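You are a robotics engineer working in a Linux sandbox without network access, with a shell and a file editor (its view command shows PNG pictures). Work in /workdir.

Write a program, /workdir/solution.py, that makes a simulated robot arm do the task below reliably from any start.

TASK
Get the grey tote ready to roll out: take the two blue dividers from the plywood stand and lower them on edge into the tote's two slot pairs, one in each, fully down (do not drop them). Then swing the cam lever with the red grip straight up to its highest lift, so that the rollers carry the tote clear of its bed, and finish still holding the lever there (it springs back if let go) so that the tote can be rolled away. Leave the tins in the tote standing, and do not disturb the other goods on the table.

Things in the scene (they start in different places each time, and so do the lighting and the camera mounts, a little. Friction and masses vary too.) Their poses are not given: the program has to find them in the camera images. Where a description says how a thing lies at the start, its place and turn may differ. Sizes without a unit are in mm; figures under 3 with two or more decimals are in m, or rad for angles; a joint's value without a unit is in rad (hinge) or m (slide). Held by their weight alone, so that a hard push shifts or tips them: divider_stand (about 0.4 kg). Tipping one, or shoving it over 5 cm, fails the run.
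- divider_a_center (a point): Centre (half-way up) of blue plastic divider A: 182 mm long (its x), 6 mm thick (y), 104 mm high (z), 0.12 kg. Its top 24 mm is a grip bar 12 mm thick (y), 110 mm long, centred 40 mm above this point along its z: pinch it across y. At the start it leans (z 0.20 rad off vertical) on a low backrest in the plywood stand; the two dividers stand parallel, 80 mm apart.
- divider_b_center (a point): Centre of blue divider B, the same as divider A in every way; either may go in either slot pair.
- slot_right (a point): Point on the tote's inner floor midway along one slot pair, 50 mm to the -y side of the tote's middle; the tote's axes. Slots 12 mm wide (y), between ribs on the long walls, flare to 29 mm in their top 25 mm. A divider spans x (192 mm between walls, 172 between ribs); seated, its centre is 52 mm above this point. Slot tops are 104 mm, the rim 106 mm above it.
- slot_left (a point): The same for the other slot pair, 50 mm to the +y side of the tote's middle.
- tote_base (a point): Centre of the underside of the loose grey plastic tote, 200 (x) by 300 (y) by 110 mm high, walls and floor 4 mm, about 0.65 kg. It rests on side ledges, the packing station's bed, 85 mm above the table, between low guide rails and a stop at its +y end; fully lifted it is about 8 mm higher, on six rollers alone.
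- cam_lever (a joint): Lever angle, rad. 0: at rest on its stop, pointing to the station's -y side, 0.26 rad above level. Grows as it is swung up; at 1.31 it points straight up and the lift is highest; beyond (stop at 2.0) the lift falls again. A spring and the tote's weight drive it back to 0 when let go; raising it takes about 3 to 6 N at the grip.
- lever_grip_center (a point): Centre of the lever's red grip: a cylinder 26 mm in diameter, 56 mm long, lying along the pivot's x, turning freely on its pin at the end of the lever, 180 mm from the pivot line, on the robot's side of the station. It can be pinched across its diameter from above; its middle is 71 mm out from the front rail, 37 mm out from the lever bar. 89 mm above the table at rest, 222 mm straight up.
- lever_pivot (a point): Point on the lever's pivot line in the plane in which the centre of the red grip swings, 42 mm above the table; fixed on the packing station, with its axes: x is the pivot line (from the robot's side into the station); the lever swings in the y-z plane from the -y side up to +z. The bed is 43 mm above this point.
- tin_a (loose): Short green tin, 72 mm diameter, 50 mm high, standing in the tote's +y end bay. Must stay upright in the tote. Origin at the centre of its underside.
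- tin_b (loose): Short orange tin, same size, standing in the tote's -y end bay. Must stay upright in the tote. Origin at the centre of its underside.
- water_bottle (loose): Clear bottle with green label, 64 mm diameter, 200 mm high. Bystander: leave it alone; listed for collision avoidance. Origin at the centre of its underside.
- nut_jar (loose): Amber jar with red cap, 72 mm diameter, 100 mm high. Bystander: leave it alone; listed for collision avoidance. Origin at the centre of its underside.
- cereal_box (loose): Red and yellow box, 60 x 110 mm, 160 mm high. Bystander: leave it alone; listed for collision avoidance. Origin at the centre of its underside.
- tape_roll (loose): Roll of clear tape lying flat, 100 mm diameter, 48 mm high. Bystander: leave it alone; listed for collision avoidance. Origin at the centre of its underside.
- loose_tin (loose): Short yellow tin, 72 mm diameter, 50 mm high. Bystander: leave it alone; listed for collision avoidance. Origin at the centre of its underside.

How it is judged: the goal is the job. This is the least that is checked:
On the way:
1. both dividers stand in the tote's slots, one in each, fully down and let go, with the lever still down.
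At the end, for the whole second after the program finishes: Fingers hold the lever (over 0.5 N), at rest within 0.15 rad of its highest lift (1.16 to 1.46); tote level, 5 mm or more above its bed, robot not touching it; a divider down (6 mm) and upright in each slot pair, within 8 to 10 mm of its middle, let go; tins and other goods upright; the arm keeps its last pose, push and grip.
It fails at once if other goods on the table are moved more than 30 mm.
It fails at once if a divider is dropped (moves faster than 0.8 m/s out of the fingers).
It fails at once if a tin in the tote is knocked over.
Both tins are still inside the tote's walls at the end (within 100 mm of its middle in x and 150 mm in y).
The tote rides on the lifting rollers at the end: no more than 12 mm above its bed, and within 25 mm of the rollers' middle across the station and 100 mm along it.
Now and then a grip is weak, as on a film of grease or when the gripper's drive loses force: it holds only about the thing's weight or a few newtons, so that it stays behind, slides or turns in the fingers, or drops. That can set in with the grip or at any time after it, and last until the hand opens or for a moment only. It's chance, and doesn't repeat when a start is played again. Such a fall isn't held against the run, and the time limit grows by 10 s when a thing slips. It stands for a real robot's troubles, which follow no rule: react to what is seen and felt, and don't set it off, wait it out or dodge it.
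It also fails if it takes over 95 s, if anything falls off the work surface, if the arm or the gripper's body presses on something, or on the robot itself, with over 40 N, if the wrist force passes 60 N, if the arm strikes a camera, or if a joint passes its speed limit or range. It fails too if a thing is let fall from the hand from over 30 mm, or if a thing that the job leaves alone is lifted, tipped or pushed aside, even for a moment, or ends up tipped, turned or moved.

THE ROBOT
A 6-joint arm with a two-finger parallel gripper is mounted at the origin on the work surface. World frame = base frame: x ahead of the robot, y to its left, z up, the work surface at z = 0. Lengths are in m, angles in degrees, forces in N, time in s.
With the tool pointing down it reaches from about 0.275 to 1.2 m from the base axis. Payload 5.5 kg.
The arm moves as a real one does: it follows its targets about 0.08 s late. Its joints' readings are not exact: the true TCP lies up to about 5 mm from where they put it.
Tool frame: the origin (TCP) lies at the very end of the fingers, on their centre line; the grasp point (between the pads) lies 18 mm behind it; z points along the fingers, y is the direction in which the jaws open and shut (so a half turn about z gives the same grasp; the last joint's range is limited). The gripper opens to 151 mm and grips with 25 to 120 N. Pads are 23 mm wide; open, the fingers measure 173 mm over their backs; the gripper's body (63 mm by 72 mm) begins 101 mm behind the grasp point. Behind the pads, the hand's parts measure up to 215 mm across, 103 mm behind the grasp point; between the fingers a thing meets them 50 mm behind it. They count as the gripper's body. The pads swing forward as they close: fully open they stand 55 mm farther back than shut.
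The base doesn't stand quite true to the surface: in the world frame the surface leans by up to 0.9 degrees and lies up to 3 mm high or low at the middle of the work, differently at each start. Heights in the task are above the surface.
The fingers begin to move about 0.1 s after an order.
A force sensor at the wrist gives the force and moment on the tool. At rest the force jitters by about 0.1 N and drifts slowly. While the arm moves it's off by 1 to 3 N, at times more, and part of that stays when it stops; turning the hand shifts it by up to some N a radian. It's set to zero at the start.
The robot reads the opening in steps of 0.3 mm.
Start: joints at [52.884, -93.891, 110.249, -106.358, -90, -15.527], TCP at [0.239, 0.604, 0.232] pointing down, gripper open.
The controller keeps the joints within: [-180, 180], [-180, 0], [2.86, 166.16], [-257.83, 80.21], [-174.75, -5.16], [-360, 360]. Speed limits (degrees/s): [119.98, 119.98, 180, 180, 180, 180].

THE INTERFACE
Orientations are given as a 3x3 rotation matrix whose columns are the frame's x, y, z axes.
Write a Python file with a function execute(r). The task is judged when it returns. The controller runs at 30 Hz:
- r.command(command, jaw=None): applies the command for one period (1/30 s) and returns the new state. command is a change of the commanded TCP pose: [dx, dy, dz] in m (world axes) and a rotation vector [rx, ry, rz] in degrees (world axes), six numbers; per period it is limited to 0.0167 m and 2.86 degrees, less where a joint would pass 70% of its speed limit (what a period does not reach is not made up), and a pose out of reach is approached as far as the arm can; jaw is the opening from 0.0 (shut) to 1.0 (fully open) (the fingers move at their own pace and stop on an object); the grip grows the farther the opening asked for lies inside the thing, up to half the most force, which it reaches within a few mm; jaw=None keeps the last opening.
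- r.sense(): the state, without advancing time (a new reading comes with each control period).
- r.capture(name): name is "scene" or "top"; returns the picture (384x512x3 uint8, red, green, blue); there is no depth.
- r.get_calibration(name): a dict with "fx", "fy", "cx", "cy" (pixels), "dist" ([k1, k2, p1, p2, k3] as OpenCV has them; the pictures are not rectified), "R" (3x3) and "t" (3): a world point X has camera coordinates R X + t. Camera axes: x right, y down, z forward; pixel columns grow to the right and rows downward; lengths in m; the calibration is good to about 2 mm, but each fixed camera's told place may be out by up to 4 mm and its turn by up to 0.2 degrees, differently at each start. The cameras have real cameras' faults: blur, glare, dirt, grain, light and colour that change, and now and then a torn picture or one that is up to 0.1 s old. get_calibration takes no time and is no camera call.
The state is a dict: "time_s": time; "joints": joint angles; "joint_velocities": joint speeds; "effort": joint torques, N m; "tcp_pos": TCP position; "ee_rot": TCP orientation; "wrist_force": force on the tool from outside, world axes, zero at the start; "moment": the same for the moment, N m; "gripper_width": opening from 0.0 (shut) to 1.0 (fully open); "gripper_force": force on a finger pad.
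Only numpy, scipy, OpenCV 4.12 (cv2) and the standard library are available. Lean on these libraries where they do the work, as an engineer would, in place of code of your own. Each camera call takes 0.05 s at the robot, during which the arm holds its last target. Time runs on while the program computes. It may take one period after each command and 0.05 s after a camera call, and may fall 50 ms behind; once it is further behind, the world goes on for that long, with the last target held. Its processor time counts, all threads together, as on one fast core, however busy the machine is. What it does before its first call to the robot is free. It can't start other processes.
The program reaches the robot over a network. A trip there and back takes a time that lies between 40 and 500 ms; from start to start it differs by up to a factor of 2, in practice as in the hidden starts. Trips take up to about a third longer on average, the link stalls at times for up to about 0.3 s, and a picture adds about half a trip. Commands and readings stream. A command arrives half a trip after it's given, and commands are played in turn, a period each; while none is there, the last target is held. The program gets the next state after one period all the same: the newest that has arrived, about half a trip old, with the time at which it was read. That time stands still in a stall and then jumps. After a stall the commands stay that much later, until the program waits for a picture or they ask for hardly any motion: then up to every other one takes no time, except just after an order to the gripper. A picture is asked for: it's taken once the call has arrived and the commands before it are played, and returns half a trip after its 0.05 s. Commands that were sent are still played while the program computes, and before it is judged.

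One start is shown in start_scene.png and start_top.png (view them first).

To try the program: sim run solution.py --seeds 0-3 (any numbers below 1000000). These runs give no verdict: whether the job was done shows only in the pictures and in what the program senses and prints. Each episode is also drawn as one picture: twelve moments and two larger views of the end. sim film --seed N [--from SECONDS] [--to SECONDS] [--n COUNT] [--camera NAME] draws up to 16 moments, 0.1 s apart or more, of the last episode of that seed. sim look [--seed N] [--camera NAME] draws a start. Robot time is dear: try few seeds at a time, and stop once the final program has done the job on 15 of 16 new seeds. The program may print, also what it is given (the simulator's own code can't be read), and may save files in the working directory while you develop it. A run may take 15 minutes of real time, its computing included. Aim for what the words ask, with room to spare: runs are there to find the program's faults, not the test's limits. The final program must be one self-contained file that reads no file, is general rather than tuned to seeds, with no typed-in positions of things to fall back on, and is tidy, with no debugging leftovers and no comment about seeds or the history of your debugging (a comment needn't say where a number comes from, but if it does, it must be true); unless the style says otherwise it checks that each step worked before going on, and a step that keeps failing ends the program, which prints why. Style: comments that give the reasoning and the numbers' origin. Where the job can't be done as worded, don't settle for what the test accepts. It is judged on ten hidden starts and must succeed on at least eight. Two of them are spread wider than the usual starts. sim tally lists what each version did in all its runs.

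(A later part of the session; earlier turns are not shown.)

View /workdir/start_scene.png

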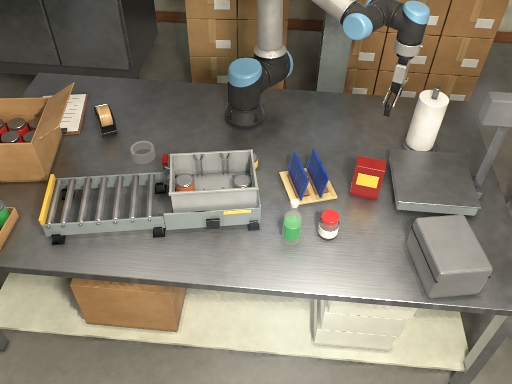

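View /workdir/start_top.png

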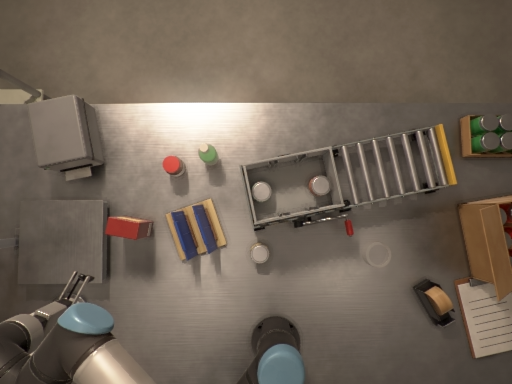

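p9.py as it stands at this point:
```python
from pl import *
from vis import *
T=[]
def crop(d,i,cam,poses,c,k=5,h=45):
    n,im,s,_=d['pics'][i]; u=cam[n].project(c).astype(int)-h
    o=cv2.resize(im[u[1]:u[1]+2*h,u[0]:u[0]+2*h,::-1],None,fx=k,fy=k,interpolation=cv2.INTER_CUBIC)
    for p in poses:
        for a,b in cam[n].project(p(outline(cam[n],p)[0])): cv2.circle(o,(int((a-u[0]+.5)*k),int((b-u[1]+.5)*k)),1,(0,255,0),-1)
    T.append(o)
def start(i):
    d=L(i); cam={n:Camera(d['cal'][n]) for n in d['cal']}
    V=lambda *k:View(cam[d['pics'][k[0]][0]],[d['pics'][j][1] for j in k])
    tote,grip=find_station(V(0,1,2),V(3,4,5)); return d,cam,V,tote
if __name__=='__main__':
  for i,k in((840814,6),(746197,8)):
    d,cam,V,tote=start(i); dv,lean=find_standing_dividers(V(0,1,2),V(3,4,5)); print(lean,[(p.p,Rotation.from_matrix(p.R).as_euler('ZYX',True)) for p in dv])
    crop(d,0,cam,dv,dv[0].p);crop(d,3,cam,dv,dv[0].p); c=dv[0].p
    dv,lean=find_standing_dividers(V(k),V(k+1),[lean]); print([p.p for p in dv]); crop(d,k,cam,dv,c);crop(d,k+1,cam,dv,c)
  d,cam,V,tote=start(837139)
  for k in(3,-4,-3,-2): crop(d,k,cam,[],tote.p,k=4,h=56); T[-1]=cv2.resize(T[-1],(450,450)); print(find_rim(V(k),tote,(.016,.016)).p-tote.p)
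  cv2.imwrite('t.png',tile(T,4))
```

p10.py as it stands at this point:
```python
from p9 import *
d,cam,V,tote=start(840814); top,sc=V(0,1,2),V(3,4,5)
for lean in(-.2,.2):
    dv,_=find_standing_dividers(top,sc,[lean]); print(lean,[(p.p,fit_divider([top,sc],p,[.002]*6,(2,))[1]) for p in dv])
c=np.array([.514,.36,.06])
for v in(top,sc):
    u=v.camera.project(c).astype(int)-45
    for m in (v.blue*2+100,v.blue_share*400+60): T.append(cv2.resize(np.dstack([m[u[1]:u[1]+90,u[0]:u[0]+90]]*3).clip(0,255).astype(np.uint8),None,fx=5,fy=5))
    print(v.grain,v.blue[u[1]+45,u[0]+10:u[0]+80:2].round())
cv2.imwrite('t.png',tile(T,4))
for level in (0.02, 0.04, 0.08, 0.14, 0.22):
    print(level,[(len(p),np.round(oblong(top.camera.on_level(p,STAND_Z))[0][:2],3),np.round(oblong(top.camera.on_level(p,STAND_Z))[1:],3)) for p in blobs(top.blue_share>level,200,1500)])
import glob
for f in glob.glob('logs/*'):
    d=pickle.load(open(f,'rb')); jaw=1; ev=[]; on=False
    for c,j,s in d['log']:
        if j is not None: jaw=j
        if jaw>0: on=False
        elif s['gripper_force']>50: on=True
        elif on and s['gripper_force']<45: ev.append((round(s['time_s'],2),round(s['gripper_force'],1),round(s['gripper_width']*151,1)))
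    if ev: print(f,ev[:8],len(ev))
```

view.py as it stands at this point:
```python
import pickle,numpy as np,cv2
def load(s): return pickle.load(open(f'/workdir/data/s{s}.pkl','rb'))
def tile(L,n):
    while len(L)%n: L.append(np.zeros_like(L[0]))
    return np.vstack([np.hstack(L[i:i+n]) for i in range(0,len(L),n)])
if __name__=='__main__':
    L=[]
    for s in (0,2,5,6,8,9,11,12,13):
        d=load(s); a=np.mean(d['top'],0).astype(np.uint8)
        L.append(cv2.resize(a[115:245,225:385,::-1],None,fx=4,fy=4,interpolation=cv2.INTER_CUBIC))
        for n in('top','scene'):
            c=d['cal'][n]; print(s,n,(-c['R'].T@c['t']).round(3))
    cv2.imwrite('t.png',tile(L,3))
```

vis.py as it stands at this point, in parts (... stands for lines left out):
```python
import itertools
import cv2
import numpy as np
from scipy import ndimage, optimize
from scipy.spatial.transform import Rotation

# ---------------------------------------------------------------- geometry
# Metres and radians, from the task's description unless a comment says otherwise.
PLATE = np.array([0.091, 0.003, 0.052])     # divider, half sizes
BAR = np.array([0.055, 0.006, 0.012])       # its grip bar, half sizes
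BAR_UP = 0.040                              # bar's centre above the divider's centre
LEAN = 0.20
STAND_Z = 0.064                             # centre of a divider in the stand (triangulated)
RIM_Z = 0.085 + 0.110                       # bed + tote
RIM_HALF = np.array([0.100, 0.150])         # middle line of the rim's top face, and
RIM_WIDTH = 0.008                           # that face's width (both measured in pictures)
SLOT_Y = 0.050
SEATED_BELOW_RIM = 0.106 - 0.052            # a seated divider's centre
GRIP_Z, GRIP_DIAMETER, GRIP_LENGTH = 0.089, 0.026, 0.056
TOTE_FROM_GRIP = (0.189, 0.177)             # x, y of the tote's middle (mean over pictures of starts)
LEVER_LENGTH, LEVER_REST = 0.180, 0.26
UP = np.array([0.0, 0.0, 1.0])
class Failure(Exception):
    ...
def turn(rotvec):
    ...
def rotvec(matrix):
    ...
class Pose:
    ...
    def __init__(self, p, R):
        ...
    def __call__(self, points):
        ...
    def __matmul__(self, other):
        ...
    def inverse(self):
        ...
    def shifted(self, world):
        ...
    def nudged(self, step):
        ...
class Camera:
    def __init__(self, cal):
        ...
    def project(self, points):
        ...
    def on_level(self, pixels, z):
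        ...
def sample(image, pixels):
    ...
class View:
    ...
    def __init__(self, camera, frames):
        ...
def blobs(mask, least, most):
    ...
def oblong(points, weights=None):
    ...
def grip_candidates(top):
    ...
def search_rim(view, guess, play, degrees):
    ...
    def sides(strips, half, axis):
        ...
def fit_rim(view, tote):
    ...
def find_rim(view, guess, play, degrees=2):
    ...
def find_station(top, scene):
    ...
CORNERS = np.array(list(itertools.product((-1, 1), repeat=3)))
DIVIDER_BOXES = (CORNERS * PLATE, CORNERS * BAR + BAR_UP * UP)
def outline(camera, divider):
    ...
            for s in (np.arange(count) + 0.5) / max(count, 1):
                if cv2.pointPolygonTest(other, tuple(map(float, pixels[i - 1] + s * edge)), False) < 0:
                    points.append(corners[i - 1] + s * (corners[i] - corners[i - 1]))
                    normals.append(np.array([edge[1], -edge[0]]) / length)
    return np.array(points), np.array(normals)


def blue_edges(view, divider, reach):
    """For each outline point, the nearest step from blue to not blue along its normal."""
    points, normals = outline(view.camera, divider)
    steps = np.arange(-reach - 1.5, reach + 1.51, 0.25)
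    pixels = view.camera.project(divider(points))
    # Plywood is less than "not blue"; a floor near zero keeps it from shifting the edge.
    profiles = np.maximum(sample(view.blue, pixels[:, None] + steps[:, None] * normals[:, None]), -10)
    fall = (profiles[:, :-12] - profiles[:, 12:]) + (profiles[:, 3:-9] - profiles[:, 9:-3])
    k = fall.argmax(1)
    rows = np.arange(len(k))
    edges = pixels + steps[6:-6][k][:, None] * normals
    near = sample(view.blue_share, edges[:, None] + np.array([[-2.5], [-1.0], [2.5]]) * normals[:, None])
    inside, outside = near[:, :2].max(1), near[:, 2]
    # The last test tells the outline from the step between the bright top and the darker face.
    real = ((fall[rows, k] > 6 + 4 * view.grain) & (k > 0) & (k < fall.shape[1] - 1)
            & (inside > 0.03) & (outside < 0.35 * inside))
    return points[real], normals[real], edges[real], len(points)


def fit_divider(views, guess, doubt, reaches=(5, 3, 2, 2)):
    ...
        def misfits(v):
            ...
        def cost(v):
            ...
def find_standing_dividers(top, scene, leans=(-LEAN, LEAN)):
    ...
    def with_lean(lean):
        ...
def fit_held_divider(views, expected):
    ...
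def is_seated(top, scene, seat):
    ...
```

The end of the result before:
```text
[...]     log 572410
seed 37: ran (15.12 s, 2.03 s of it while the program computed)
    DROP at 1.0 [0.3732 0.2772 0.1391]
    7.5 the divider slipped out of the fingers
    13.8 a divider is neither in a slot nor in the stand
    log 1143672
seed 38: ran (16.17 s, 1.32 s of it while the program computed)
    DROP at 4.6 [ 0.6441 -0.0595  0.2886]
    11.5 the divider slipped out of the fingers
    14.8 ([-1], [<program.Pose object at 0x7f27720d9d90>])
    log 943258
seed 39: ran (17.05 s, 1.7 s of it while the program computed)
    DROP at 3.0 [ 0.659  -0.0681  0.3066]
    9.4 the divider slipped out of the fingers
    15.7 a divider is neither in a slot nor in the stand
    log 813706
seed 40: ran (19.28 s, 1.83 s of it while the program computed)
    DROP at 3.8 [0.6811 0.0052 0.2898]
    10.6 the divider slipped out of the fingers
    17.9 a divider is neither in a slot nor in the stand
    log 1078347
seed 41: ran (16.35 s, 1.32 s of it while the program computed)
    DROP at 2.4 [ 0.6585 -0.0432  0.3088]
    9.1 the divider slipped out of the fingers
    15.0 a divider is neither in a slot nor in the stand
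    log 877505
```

```bash
cd /workdir; cat > p12.py <<'E'
from p9 import *
for i in (607496,871154,1022831,1143672,813706,1078347,877505,987487):
    d,cam,V,tote=start(i); c=tote.p+[-.08,.2,-.1]
    for k in(-4,-1): crop(d,k,cam,[],c,k=2,h=110)
cv2.imwrite('t.png',tile(T,4))
d=L(1007023); print(d['marks'])
E
python3 p12.py | tail -1 | cut -c1-1500; sim look --seed 32 --camera top
```

View /workdir/t.png

```text
rim 0.89 1.00 rim 0.82 0.75 rim 0.80 1.00 rim 0.91 0.90 rim 0.89 1.00 rim 0.80 1.00 rim 0.79 1.00 rim 0.81 0.95 rim 0.74 0.90 rim 0.75 0.95 rim 0.77 1.00 rim 0.87 1.00 rim 0.79 0.90 rim 0.87 1.00 rim 0.76 1.00 rim 0.89 0.85 [(0, 'rim 0.74 1.00'), (0, 'rim 0.79 1.00'), (0, 'lean -0.2 1.38'), (0, 'lean 0.2 0.98'), (0, 'rim 0.74 1.00'), (0, 'rim 0.82 1.00'), (0, 'lean -0.2 1.38'), (0, 'lean 0.2 0.98'), (0, 'rim 0.74 1.00'), (0, 'rim 0.81 1.00'), (0, 'lean -0.2 1.38'), (0, 'lean 0.2 1.0'), (0, 'rim 0.74 1.00'), (0, 'rim 0.81 1.00'), (0, 'lean -0.2 1.38'), (0, 'lean 0.2 0.97'), (0, 'stopped: cannot find both dividers')]
picture: /workdir/pics/look_35.png
```

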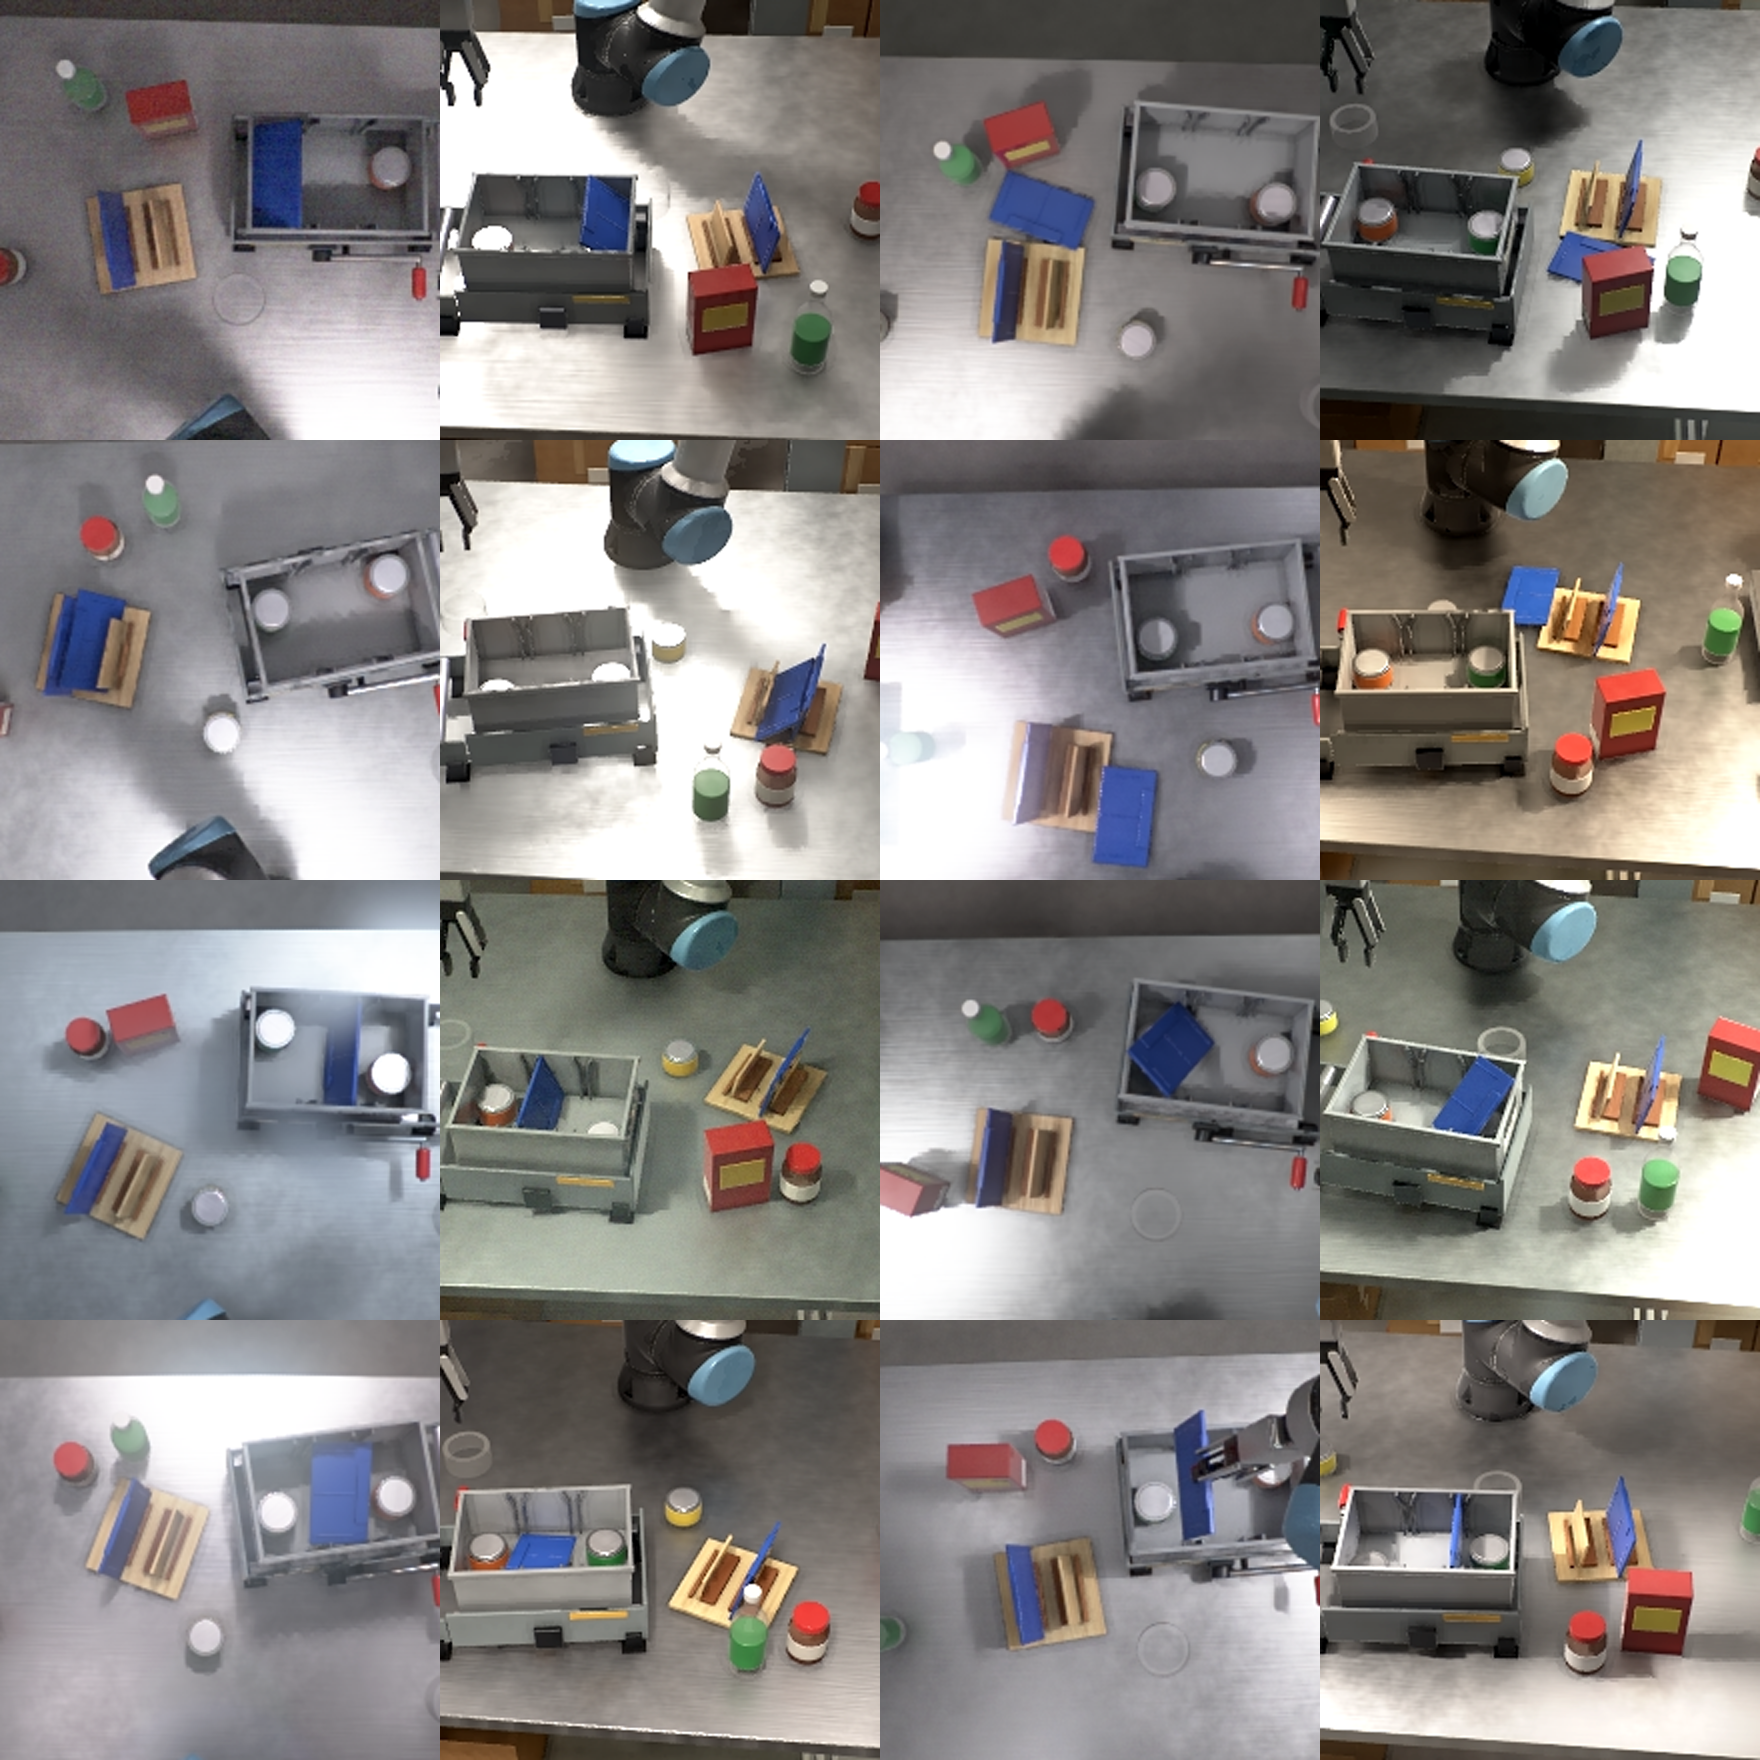

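```bash
cd /workdir; cat > p10.py <<'E'
from p9 import *
import sys
d,cam,V,tote=start(sys.argv[1]); top,sc=V(0,1,2),V(3,4,5)
dv,_=find_standing_dividers(top,sc); c=dv[0].p
for k,v in((0,top),(3,sc)):
    crop(d,k,cam,dv,c)
    u=v.camera.project(c).astype(int)-45
    for m in (v.blue*3+100,v.blue_share*600+60): T.append(cv2.resize(np.dstack([m[u[1]:u[1]+90,u[0]:u[0]+90]]*3).clip(0,255).astype(np.uint8),None,fx=5,fy=5))
    print(v.grain,v.blue[u[1]+45,u[0]+10:u[0]+80:2].round())
cv2.imwrite('t.png',tile(T,3))
for level in (0.02, 0.04, 0.08, 0.14, 0.22):
    print(level,[(len(p),np.round(oblong(top.camera.on_level(p,STAND_Z))[0][:2],3),np.round(oblong(top.camera.on_level(p,STAND_Z))[1:],3)) for p in blobs(top.blue_share>level,60,1500)])
E
python3 p10.py 1007023
```

View /workdir/t.png

```text
rim 0.74 1.00 rim 0.79 1.00 lean -0.2 1.38
lean 0.2 0.98
0.98282087 [ -6.  -7. -18. -14.  32.  19.   0.  -0.   1.   0.  -2. -13. -16. -13.
   6.  39.  34.  16.  12.  11.   7.  -7. -20. -25. -28. -28. -18.  -5.
  -5.  -4.  -3.  -3.  -1.  -1.  -2.]
1.2301723 [  0.   0.  -1.  -1.   0.  -1.   0.   0.  -1.   1.  -1. -18. -52. -55.
 -49. -44.  -2.  22.  67. 105. -32. -83. -60. -48. -41. -38.  -2.  13.
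  36. 103.  49. -79. -90. -88. -73.]
0.02 [(793, array([0.738, 0.012]), array([0.064, 0.358, 1.523])), (181, array([ 0.62 , -0.552]), array([ 0.012,  0.247, -0.042])), (997, array([0.567, 0.123]), array([0.099, 0.254, 1.277])), (601, array([0.447, 0.345]), array([ 0.045,  0.181, -0.118])), (202, array([0.447, 0.44 ]), array([ 0.018,  0.162, -0.101])), (76, array([0.497, 0.01 ]), array([ 0.02 ,  0.068, -1.51 ])), (143, array([ 0.082, -0.632]), array([ 0.032,  0.067, -1.124])), (104, array([0.105, 0.891]), array([0.032, 0.058, 0.38 ])), (1013, array([0.007, 1.001]), array([ 0.088,  0.205, -0.045]))]
0.04 [(307, array([0.583, 0.165]), array([0.047, 0.091, 0.439])), (549, array([0.449, 0.345]), array([ 0.043,  0.174, -0.13 ])), (162, array([0.446, 0.441]), array([ 0.015,  0.151, -0.095])), (1364, array([0.121, 0.736]), array([0.095, 0.188, 1.374]))]
0.08 [(375, array([0.449, 0.349]), array([ 0.036,  0.15 , -0.124])), (86, array([0.45 , 0.441]), array([ 0.01 ,  0.115, -0.1  ])), (688, array([0.115, 0.755]), array([0.062, 0.173, 1.186]))]
0.14 [(141, array([0.438, 0.357]), array([ 0.016,  0.123, -0.104]))]
0.22 []
```

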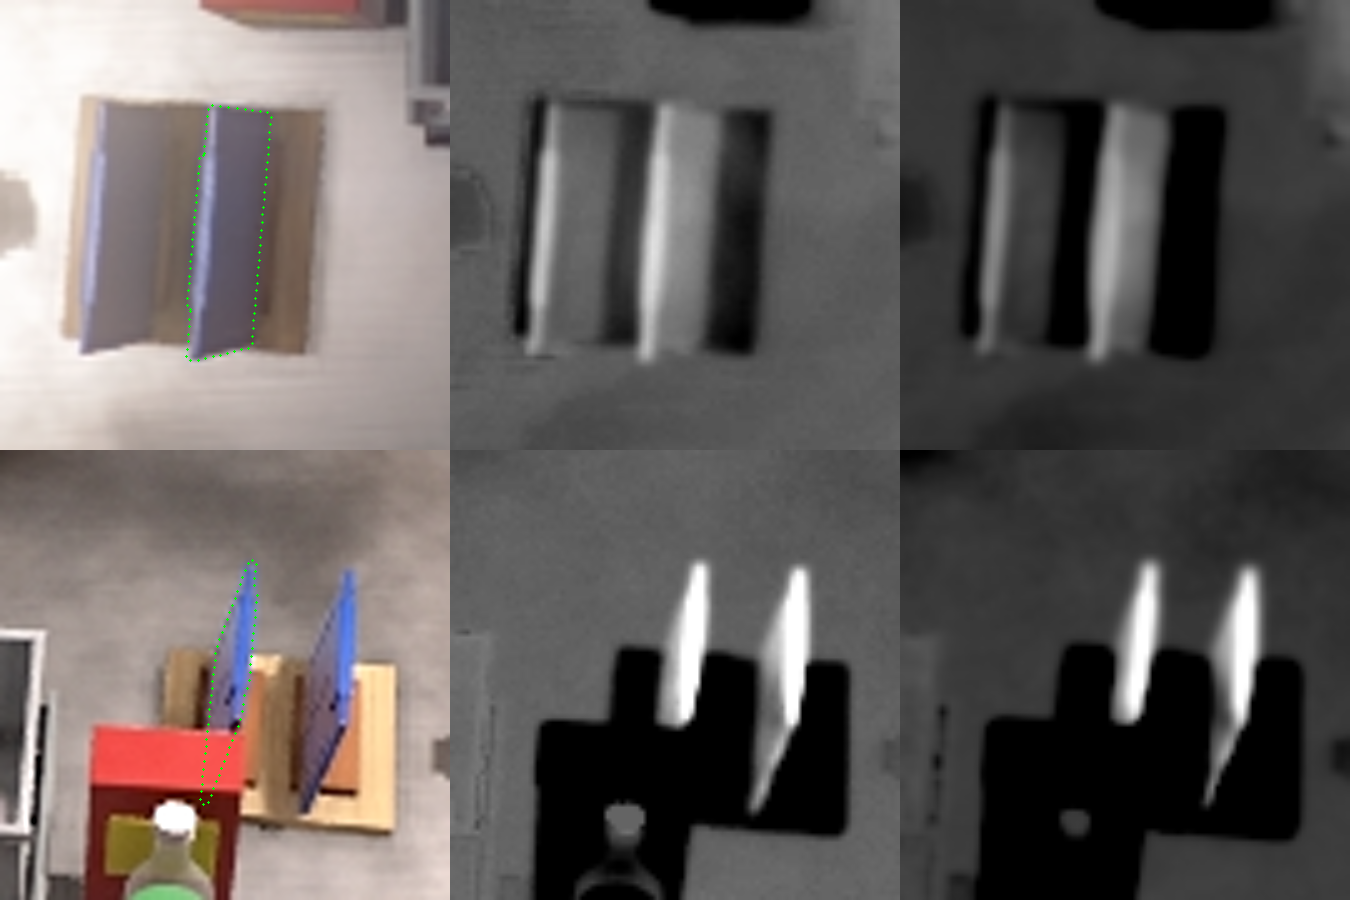

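```bash
cd /workdir; python3 - <<'E'
s=open('vis.py').read()
i=s.index("def blue_edges")
s=s[:i]+'''def in_tote(tote, points):
    return np.all(np.abs(tote.inverse()(points)[..., :2]) < RIM_HALF, axis=-1)


def behind_wall(camera, tote, points):
    """Which points lie in the tote where the camera cannot see them over the rim."""
    rays = camera.centre - points
    at_rim = points + rays * ((tote.p[2] - points[:, 2]) / rays[:, 2])[:, None]
    in_opening = np.all(np.abs(tote.inverse()(at_rim)[:, :2]) < RIM_HALF - RIM_WIDTH, axis=1)
    return in_tote(tote, points) & (points[:, 2] < tote.p[2]) & ~in_opening


def blue_edges(view, tote, divider, reach):
    """Along the normal of each outline point in sight, look `reach` pixels either way for a step
    from blue to not blue. Returns the points that have one, normals, steps, and the number tried."""
    points, normals = outline(view.camera, divider)
    in_sight = ~behind_wall(view.camera, tote, divider(points))
    points, normals = points[in_sight], normals[in_sight]
    if len(points) == 0:
        return points, normals, normals, 1
    steps = np.arange(-reach - 1.5, reach + 1.51, 0.25)
    pixels = view.camera.project(divider(points))
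    # Plywood is less than "not blue"; a floor near zero keeps it from shifting the edge.
    profiles = np.maximum(sample(view.blue, pixels[:, None] + steps[:, None] * normals[:, None]), -10)
    fall = (profiles[:, :-12] - profiles[:, 12:]) + (profiles[:, 3:-9] - profiles[:, 9:-3])
    k = fall.argmax(1)
    edges = pixels + steps[6:-6][k][:, None] * normals
    near = sample(view.blue_share, edges[:, None] + np.array([[-2.5], [-1.0], [2.5]]) * normals[:, None])
    inside, outside = near[:, :2].max(1), near[:, 2]
    # The last test tells the outline from the step between the bright top and the darker face.
    real = ((fall.max(1) > 6 + 4 * view.grain) & (k > 0) & (k < fall.shape[1] - 1)
            & (inside > 0.03) & (outside < 0.35 * inside))
    return points[real], normals[real], edges[real], len(points)


def fit_divider(views, tote, guess, doubt, reaches=(5, 3, 2, 2)):
    """Fit a divider's silhouette to the blue edges, held to the guess by `doubt` (six standard
    deviations in its own axes). Returns the pose and, per view, the share of its outline that fits."""
    step, doubt = np.zeros(6), np.array(doubt)
    for reach in reaches:
        edges = [blue_edges(view, tote, guess.nudged(step * doubt), reach) for view in views]

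        def misfits(v):
            pose = guess.nudged(v * doubt)
            return [np.sum((view.camera.project(pose(points)) - found) * normals, 1)
                    for view, (points, normals, found, _) in zip(views, edges)]

        def cost(v):
            # Cauchy weighting for the edges only, as a hidden part gives false ones.
            miss = np.concatenate(misfits(v)) / (0.25 * reach)
            return np.r_[np.sign(miss) * np.sqrt(np.log1p(miss ** 2)), v]

        step = optimize.least_squares(cost, step, method="lm", xtol=1e-3, ftol=1e-3).x
        shares = np.array([np.sum(np.abs(miss) < 1) / e[3] for miss, e in zip(misfits(step), edges)])
        if shares.sum() < 0.2:          # nothing there; spare the time
            break
    return guess.nudged(step * doubt), shares


def best_apart(fits):
    """Of (score, pose) fits, the best one for each place, best first."""
    kept = []
    for score, pose in sorted(fits, key=lambda fit: -fit[0]):
        if all(np.linalg.norm(pose.p - other.p) > 0.05 for _, other in kept):
            kept.append((score, pose))
    return kept


def find_standing_dividers(views, tote, lean, hints=()):
    """(score, pose) of the dividers that lean in the stand; views are (top, scene)."""
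    top = views[0]
    guesses = list(hints)
    for level in (0.02, 0.04, 0.08, 0.14, 0.22):        # glare pales the blue; a cold light adds to it
        for pixels in blobs(top.blue_share > level, 60, 1500):
            # A glossy face may mirror the plywood, and then only the top edge is blue.
            for up, widest in ((0, 0.085), (PLATE[2], 0.03)):
                centre, width, length, heading = oblong(top.camera.on_level(pixels, STAND_Z + up))
                axes = turn(heading * UP) @ turn([lean, 0, 0])
                guess = Pose(centre - up * axes[:, 2], axes)
                known = any(np.linalg.norm(guess.p - other.p) < 0.004 for other in guesses)
                if 0.12 < length < 0.22 and width < widest and not known and not in_tote(tote, centre):
                    guesses.append(guess)

    def fitted(starts):
        fits = [fit_divider(views, tote, start, [0.02, 0.02, 0.002, 0.002, 0.003, 0.2]) for start in starts]
        return [(shares.sum(), pose) for pose, shares in fits if shares.sum() > 0.8 and shares.min() > 0.1]

    found = best_apart(fitted(guesses))
    if len(found) == 1 and not hints:
        first = found[0][1]
        across = np.cross(UP, first.R[:, 0])
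        found = best_apart(found + fitted(first.shifted(side * STAND_PITCH * across) for side in (-1, 1)))
    return found


def find_fallen_dividers(views, tote):
    """(score, pose) of dividers in any attitude short of flat, taken to have the grip bar uppermost."""
    top, scene = views
    fits = []
    for pixels in blobs(top.blue_share > 0.10, 150, 3000):
        # Its height: where the patch, lifted along the top camera's rays, is bluest from the side.
        heights = np.arange(0.02, 0.26, 0.01)
        blueness = [np.mean(sample(scene.blue_share, scene.camera.project(
            top.camera.on_level(pixels[::4], z))[None]) > 0.1) for z in heights]
        z = np.average(heights, weights=np.array(blueness) ** 4 + 1e-9)
        centre, _, length, heading = oblong(top.camera.on_level(pixels, z))
        if max(blueness) > 0.1 and 0.13 < length < 0.24:
            for lean in np.arange(-1.2, 1.3, 0.3):
                guess = Pose(centre, turn(heading * UP) @ turn([lean, 0, 0]))
                pose, shares = fit_divider(views, tote, guess, [0.03] * 3 + [0.3] * 3, (8, 5, 3, 2, 2))
                if shares.min() > 0.55:
                    fits.append((shares.sum(), pose))
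    return best_apart(fits)


def fit_held_divider(views, tote, expected):
    """A pinched divider can only have slid or turned in its own plane."""
    return fit_divider(views, tote, expected, [0.012, 0.008, 0.012, 0.005, 0.08, 0.005], (8, 5, 3, 2, 2))


def is_seated(views, tote, seat):
    """Whether a divider stands in this slot pair, all the way down. One that is wedged by its ends
    stands 9 mm or more too high, and one that is caught in the flares 79 mm."""
    pose, shares = fit_divider(views, tote, seat, [0.004, 0.004, 0.008, 0.04, 0.04, 0.01], (3, 2, 2))
    shift = seat.inverse()(pose.p)
    print("seated?", shift * 1000, np.degrees(rotvec(seat.R.T @ pose.R)), shares)
    return shares.min() > 0.15 and shares.sum() > 0.9 and abs(shift[1]) < 0.010 and shift[2] < 0.007
'''
s=s.replace("LEAN = 0.20\n","LEAN = 0.20\nSTAND_PITCH = 0.080\n")
open('vis.py','w').write(s)
E
cat > p13.py <<'E'
from p9 import *
from view import load
import glob,time,vis,sys
vis.print=lambda *a,**k:None
def rep(name,views,tote):
    t=time.time(); a=find_standing_dividers(views,tote,-LEAN); b=find_standing_dividers(views,tote,LEAN); t=time.time()-t
    print(name,'%.2f'%t,np.round([x[0] for x in a],2),np.round([x[0] for x in b],2),((a[0][1].inverse()@a[1][1]).p*1e3).round() if len(a)>1 else '!!!')
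for f in sorted(glob.glob('logs/*')):
    i=f[7:-4]; P=L(i)['pics']
    if len(P)<6 or P[4][0]!='scene' or P[3][0]!='scene': continue
    d,cam,V,tote=start(i); rep(i,[V(0,1,2),V(3,4,5)],tote)
for s in (3,4,13,14,15,16,17,18,19):
    d=load(s); views=[View(Camera(d['cal'][n]),d[n]) for n in('top','scene')]; tote,_=find_station(*views); rep(s,views,tote)
vis.print=lambda *a,**k: a[0]=='seated?' and print('   ',*[np.round(x,2) for x in a[1:]])
np.set_printoptions(suppress=True)
for i in (819869,1027050,695615,692187,837139,1057812,746197,963282,992644,855210):
    d,cam,V,tote=start(i); print(i,[is_seated([V(12),V(13)],tote,tote@Pose([0,s*SLOT_Y,-SEATED_BELOW_RIM],np.eye(3))) for s in(1,-1)])
for i in (607496,871154,1022831,1143672,813706,1078347,877505):
    d,cam,V,tote=start(i); views=[V(-6,-5,-4),V(-3,-2,-1)]; t=time.time(); f=find_fallen_dividers(views,tote); t=time.time()-t
    print(i,'%.2f'%t,[(round(s,2),p.p.round(3),Rotation.from_matrix(p.R).as_euler('ZYX',True).round()) for s,p in f],[is_seated(views,tote,tote@Pose([0,s*SLOT_Y,-SEATED_BELOW_RIM],np.eye(3))) for s in(1,-1)])
    for k in(-4,-1): crop(d,k,cam,[p for _,p in f],tote.p+[-.08,.2,-.1],k=2,h=110)
cv2.imwrite('t.png',tile(T,4))
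E
python3 p13.py | sed 's/np.float64//g'
```

View /workdir/t.png

```text
1004068 0.49 [1.71 1.55] [0.87] [12. 79. 12.]
1007023 0.32 [1.38 1.08] [0.98 0.88] [-2. 78. 12.]
1022831 0.32 [1.88 1.73] [0.9  0.87 0.87] [-7. 79. 15.]
1027050 0.42 [1.87 1.49] [0.97] [ 1. 78. 16.]
1047204 0.26 [1.93 1.81] [] [-9. 78. 14.]
1057812 0.85 [1.75 1.31] [0.96 0.81] [ 3. 78. 15.]
1078347 0.42 [1.63 1.62] [0.96 0.91] [ -4. -79. -13.]
1143672 0.42 [1.82 1.49] [0.88] [ 8. 78. 14.]
572410 0.55 [1.91 1.87] [0.85] [-10.  79.  14.]
576258 0.13 [1.96 1.9 ] [0.82 0.81] [-11.  78.  15.]
605051 0.53 [1.62 1.54] [0.93] [-12. -78. -16.]
607496 0.51 [1.96 1.83] [0.86 0.85] [  5. -78. -16.]
692187 0.66 [1.77 1.53] [] [  7. -78. -18.]
695615 0.81 [1.53 1.1 ] [0.95 0.89] [ 6. 77. 13.]
697272 0.16 [1.94 1.72] [0.84] [-5. 79. 14.]
727620 0.38 [1.95 1.36] [] [ 9. 78. 14.]
746197 0.20 [1.98 1.96] [0.88 0.84] [15. 78. 15.]
772697 0.29 [1.79 1.37] [0.89 0.83] [ 3. 78. 16.]
813706 0.45 [1.63 1.61] [0.84 0.81] [-7. 77. 16.]
819869 0.31 [1.83 1.71] [0.85 0.85] [10. 78. 15.]
837139 0.28 [1.43 1.34] [1.01 0.93] [-10.  78.  15.]
840814 0.36 [1.58 1.34] [0.92 0.84] [ 9. 79. 14.]
855210 0.27 [1.96 1.92] [0.86 0.81] [-5. 78. 15.]
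867925 0.58 [1.55 1.47] [0.97] [  3. -78. -17.]
871154 0.66 [1.86 1.65] [0.94] [-3. 78. 15.]
877505 0.41 [1.91 1.65] [0.92 0.89] [  1. -78. -16.]
897845 0.71 [1.8  1.63] [0.9 0.9] [-12.  78.  13.]
943258 0.46 [1.95 1.81] [] [  6. -78. -15.]
963282 1.38 [1.8  1.32] [0.89 0.89] [-4. 78. 11.]
987487 0.28 [1.92 1.43] [] [13. 79. 14.]
992644 0.22 [1.94 1.83] [0.82] [ 2. 78. 16.]
3 0.58 [1.54 1.54] [1.23 1.06] [ 4. 77. 13.]
4 0.42 [1.86 1.65] [0.9  0.88] [ 12. -79. -14.]
13 0.71 [1.87 1.78] [] [ 5. 79. 13.]
14 0.40 [1.76 1.63] [0.89] [  1. -79. -14.]
15 0.16 [1.68 1.53] [0.89 0.82] [10. 79. 14.]
16 0.19 [1.93 1.51] [] [-9. 79. 15.]
17 1.40 [1.51 1.46] [1.] [ -3. -77. -16.]
18 0.79 [1.65 1.57] [0.87 0.84] [-4. 77. 17.]
19 0.94 [1.85 1.36] [] [ 7. 78. 16.]
    [ 2.16 -1.19 -1.52] [-0.78 -1.2  -0.05] [0.64 0.88]
    [ 1.32 -1.29  0.5 ] [-2.34 -0.64 -0.24] [0.58 0.8 ]
819869 [np.True_, np.True_]
    [0.68 1.57 1.14] [ 0.55  0.44 -0.05] [0.65 0.83]
    [-1.57 -0.24 -0.45] [-0.22  0.87 -0.35] [0.63 0.5 ]
1027050 [np.True_, np.True_]
    [ 1.12 -0.68  1.28] [ 0.08 -0.47 -0.41] [0.42 0.51]
    [-0.8  -1.01 -7.61] [ 1.99  0.45 -0.47] [0.54 0.59]
695615 [np.True_, np.True_]
    [ 0.57  1.65 -2.42] [ 0.53 -0.03  0.52] [0.68 0.92]
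    [0.58 2.32 2.03] [-1.06 -0.05  0.1 ] [0.78 0.92]
692187 [np.True_, np.True_]
    [ 1.4   2.23 -0.87] [-0.32  1.57  0.17] [1.   0.92]
    [ 0.02 -2.09 -2.43] [-3.92  1.15 -0.48] [0.87 0.68]
837139 [np.True_, np.True_]
    [ 0.6  -0.67 -0.82] [0.22 0.54 0.06] [0.46 0.36]
    [-0.29 -1.81 -2.82] [-0.61  1.49 -0.66] [0.9 1. ]
1057812 [np.False_, np.True_]
    [ 0.18 -0.1  -3.46] [-2.41  0.64 -0.37] [0.94 0.94]
    [-1.35  0.41 -3.33] [-0.84  1.04 -0.17] [0.49 0.94]
746197 [np.True_, np.True_]
    [ 1.41 -1.86 -2.27] [ 0.27  0.35 -0.11] [0.72 0.31]
    [ 1.73 -2.58 -0.82] [-0.07 -1.14 -0.74] [0.59 0.7 ]
963282 [np.True_, np.True_]
    [ 1.12  1.71 -0.01] [-0.54  0.7  -0.53] [0.55 0.57]
    [-4.82  0.69 -4.49] [-0.51  1.51 -0.45] [0.81 0.54]
992644 [np.True_, np.True_]
    [ 1.63 -4.13 -0.25] [-3.43  0.17 -0.4 ] [0.99 0.67]
    [ 0.48 -0.54 -0.8 ] [ 0.61  0.57 -0.44] [0.89 0.78]
855210 [np.True_, np.True_]
    [-1.81  0.    7.9 ] [-0.    0.48 -0.  ] [0.   0.02]
    [-0.49 -4.57  7.09] [ 1.16  0.69 -0.09] [0.   0.06]
607496 1.46 [((1.96), array([0.499, 0.331, 0.067]), array([ 11.,  -1., -10.])), ((1.78), array([0.614, 0.043, 0.171]), array([ 1., -4., 50.]))] [np.False_, np.False_]
    [0. 0. 0.] [0. 0. 0.] [0. 0.]
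    [0. 0. 0.] [0. 0. 0.] [0. 0.]
871154 1.44 [((1.69), array([0.482, 0.26 , 0.062]), array([-5., -2., -9.]))] [np.False_, np.False_]
    [-2.81  0.    0.58] [-0.   -0.74 -0.  ] [0.01 0.  ]
    [-3.11  0.    0.64] [-0.   -0.82 -0.  ] [0.01 0.  ]
1022831 0.75 [((1.39), array([0.547, 0.342, 0.075]), array([-13.,  -0., -41.]))] [np.False_, np.False_]
    [2.96 0.   3.1 ] [-0.    0.46  0.  ] [0.01 0.  ]
    [0. 0. 0.] [0. 0. 0.] [0. 0.]
1143672 0.33 [((1.89), array([0.301, 0.177, 0.009]), array([ -7.,  -1., -83.]))] [np.False_, np.False_]
    [0. 0. 0.] [0. 0. 0.] [0. 0.]
    [ 2.58  6.63 -3.07] [-1.07 -0.13  0.06] [0.08 0.  ]
813706 1.51 [((1.79), array([ 0.658, -0.131,  0.141]), array([-4., -2., 20.])), ((1.6), array([0.459, 0.321, 0.066]), array([-25.,   1.,  -9.]))] [np.False_, np.False_]
    [ 3.1   1.41 -0.1 ] [-0.26 -0.76 -0.42] [0.08 0.1 ]
    [ 2.51 -2.64  6.87] [0.77 0.76 0.06] [0.01 0.02]
1078347 1.51 [((2.0), array([0.684, 0.029, 0.156]), array([-41.,  38., -77.])), ((1.56), array([0.493, 0.362, 0.056]), array([ -9.,  -2., -10.]))] [np.False_, np.False_]
    [ 4.66 -3.99  5.26] [-2.28  0.18 -0.33] [0.11 0.09]
    [-0.85  0.7   0.44] [-0.2  -1.32 -0.42] [0.08 0.06]
877505 1.00 [((1.98), array([ 0.681, -0.143,  0.124]), array([  1., -21., -90.])), ((1.92), array([0.623, 0.247, 0.062]), array([-19.,  -0., -11.]))] [np.False_, np.False_]
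```

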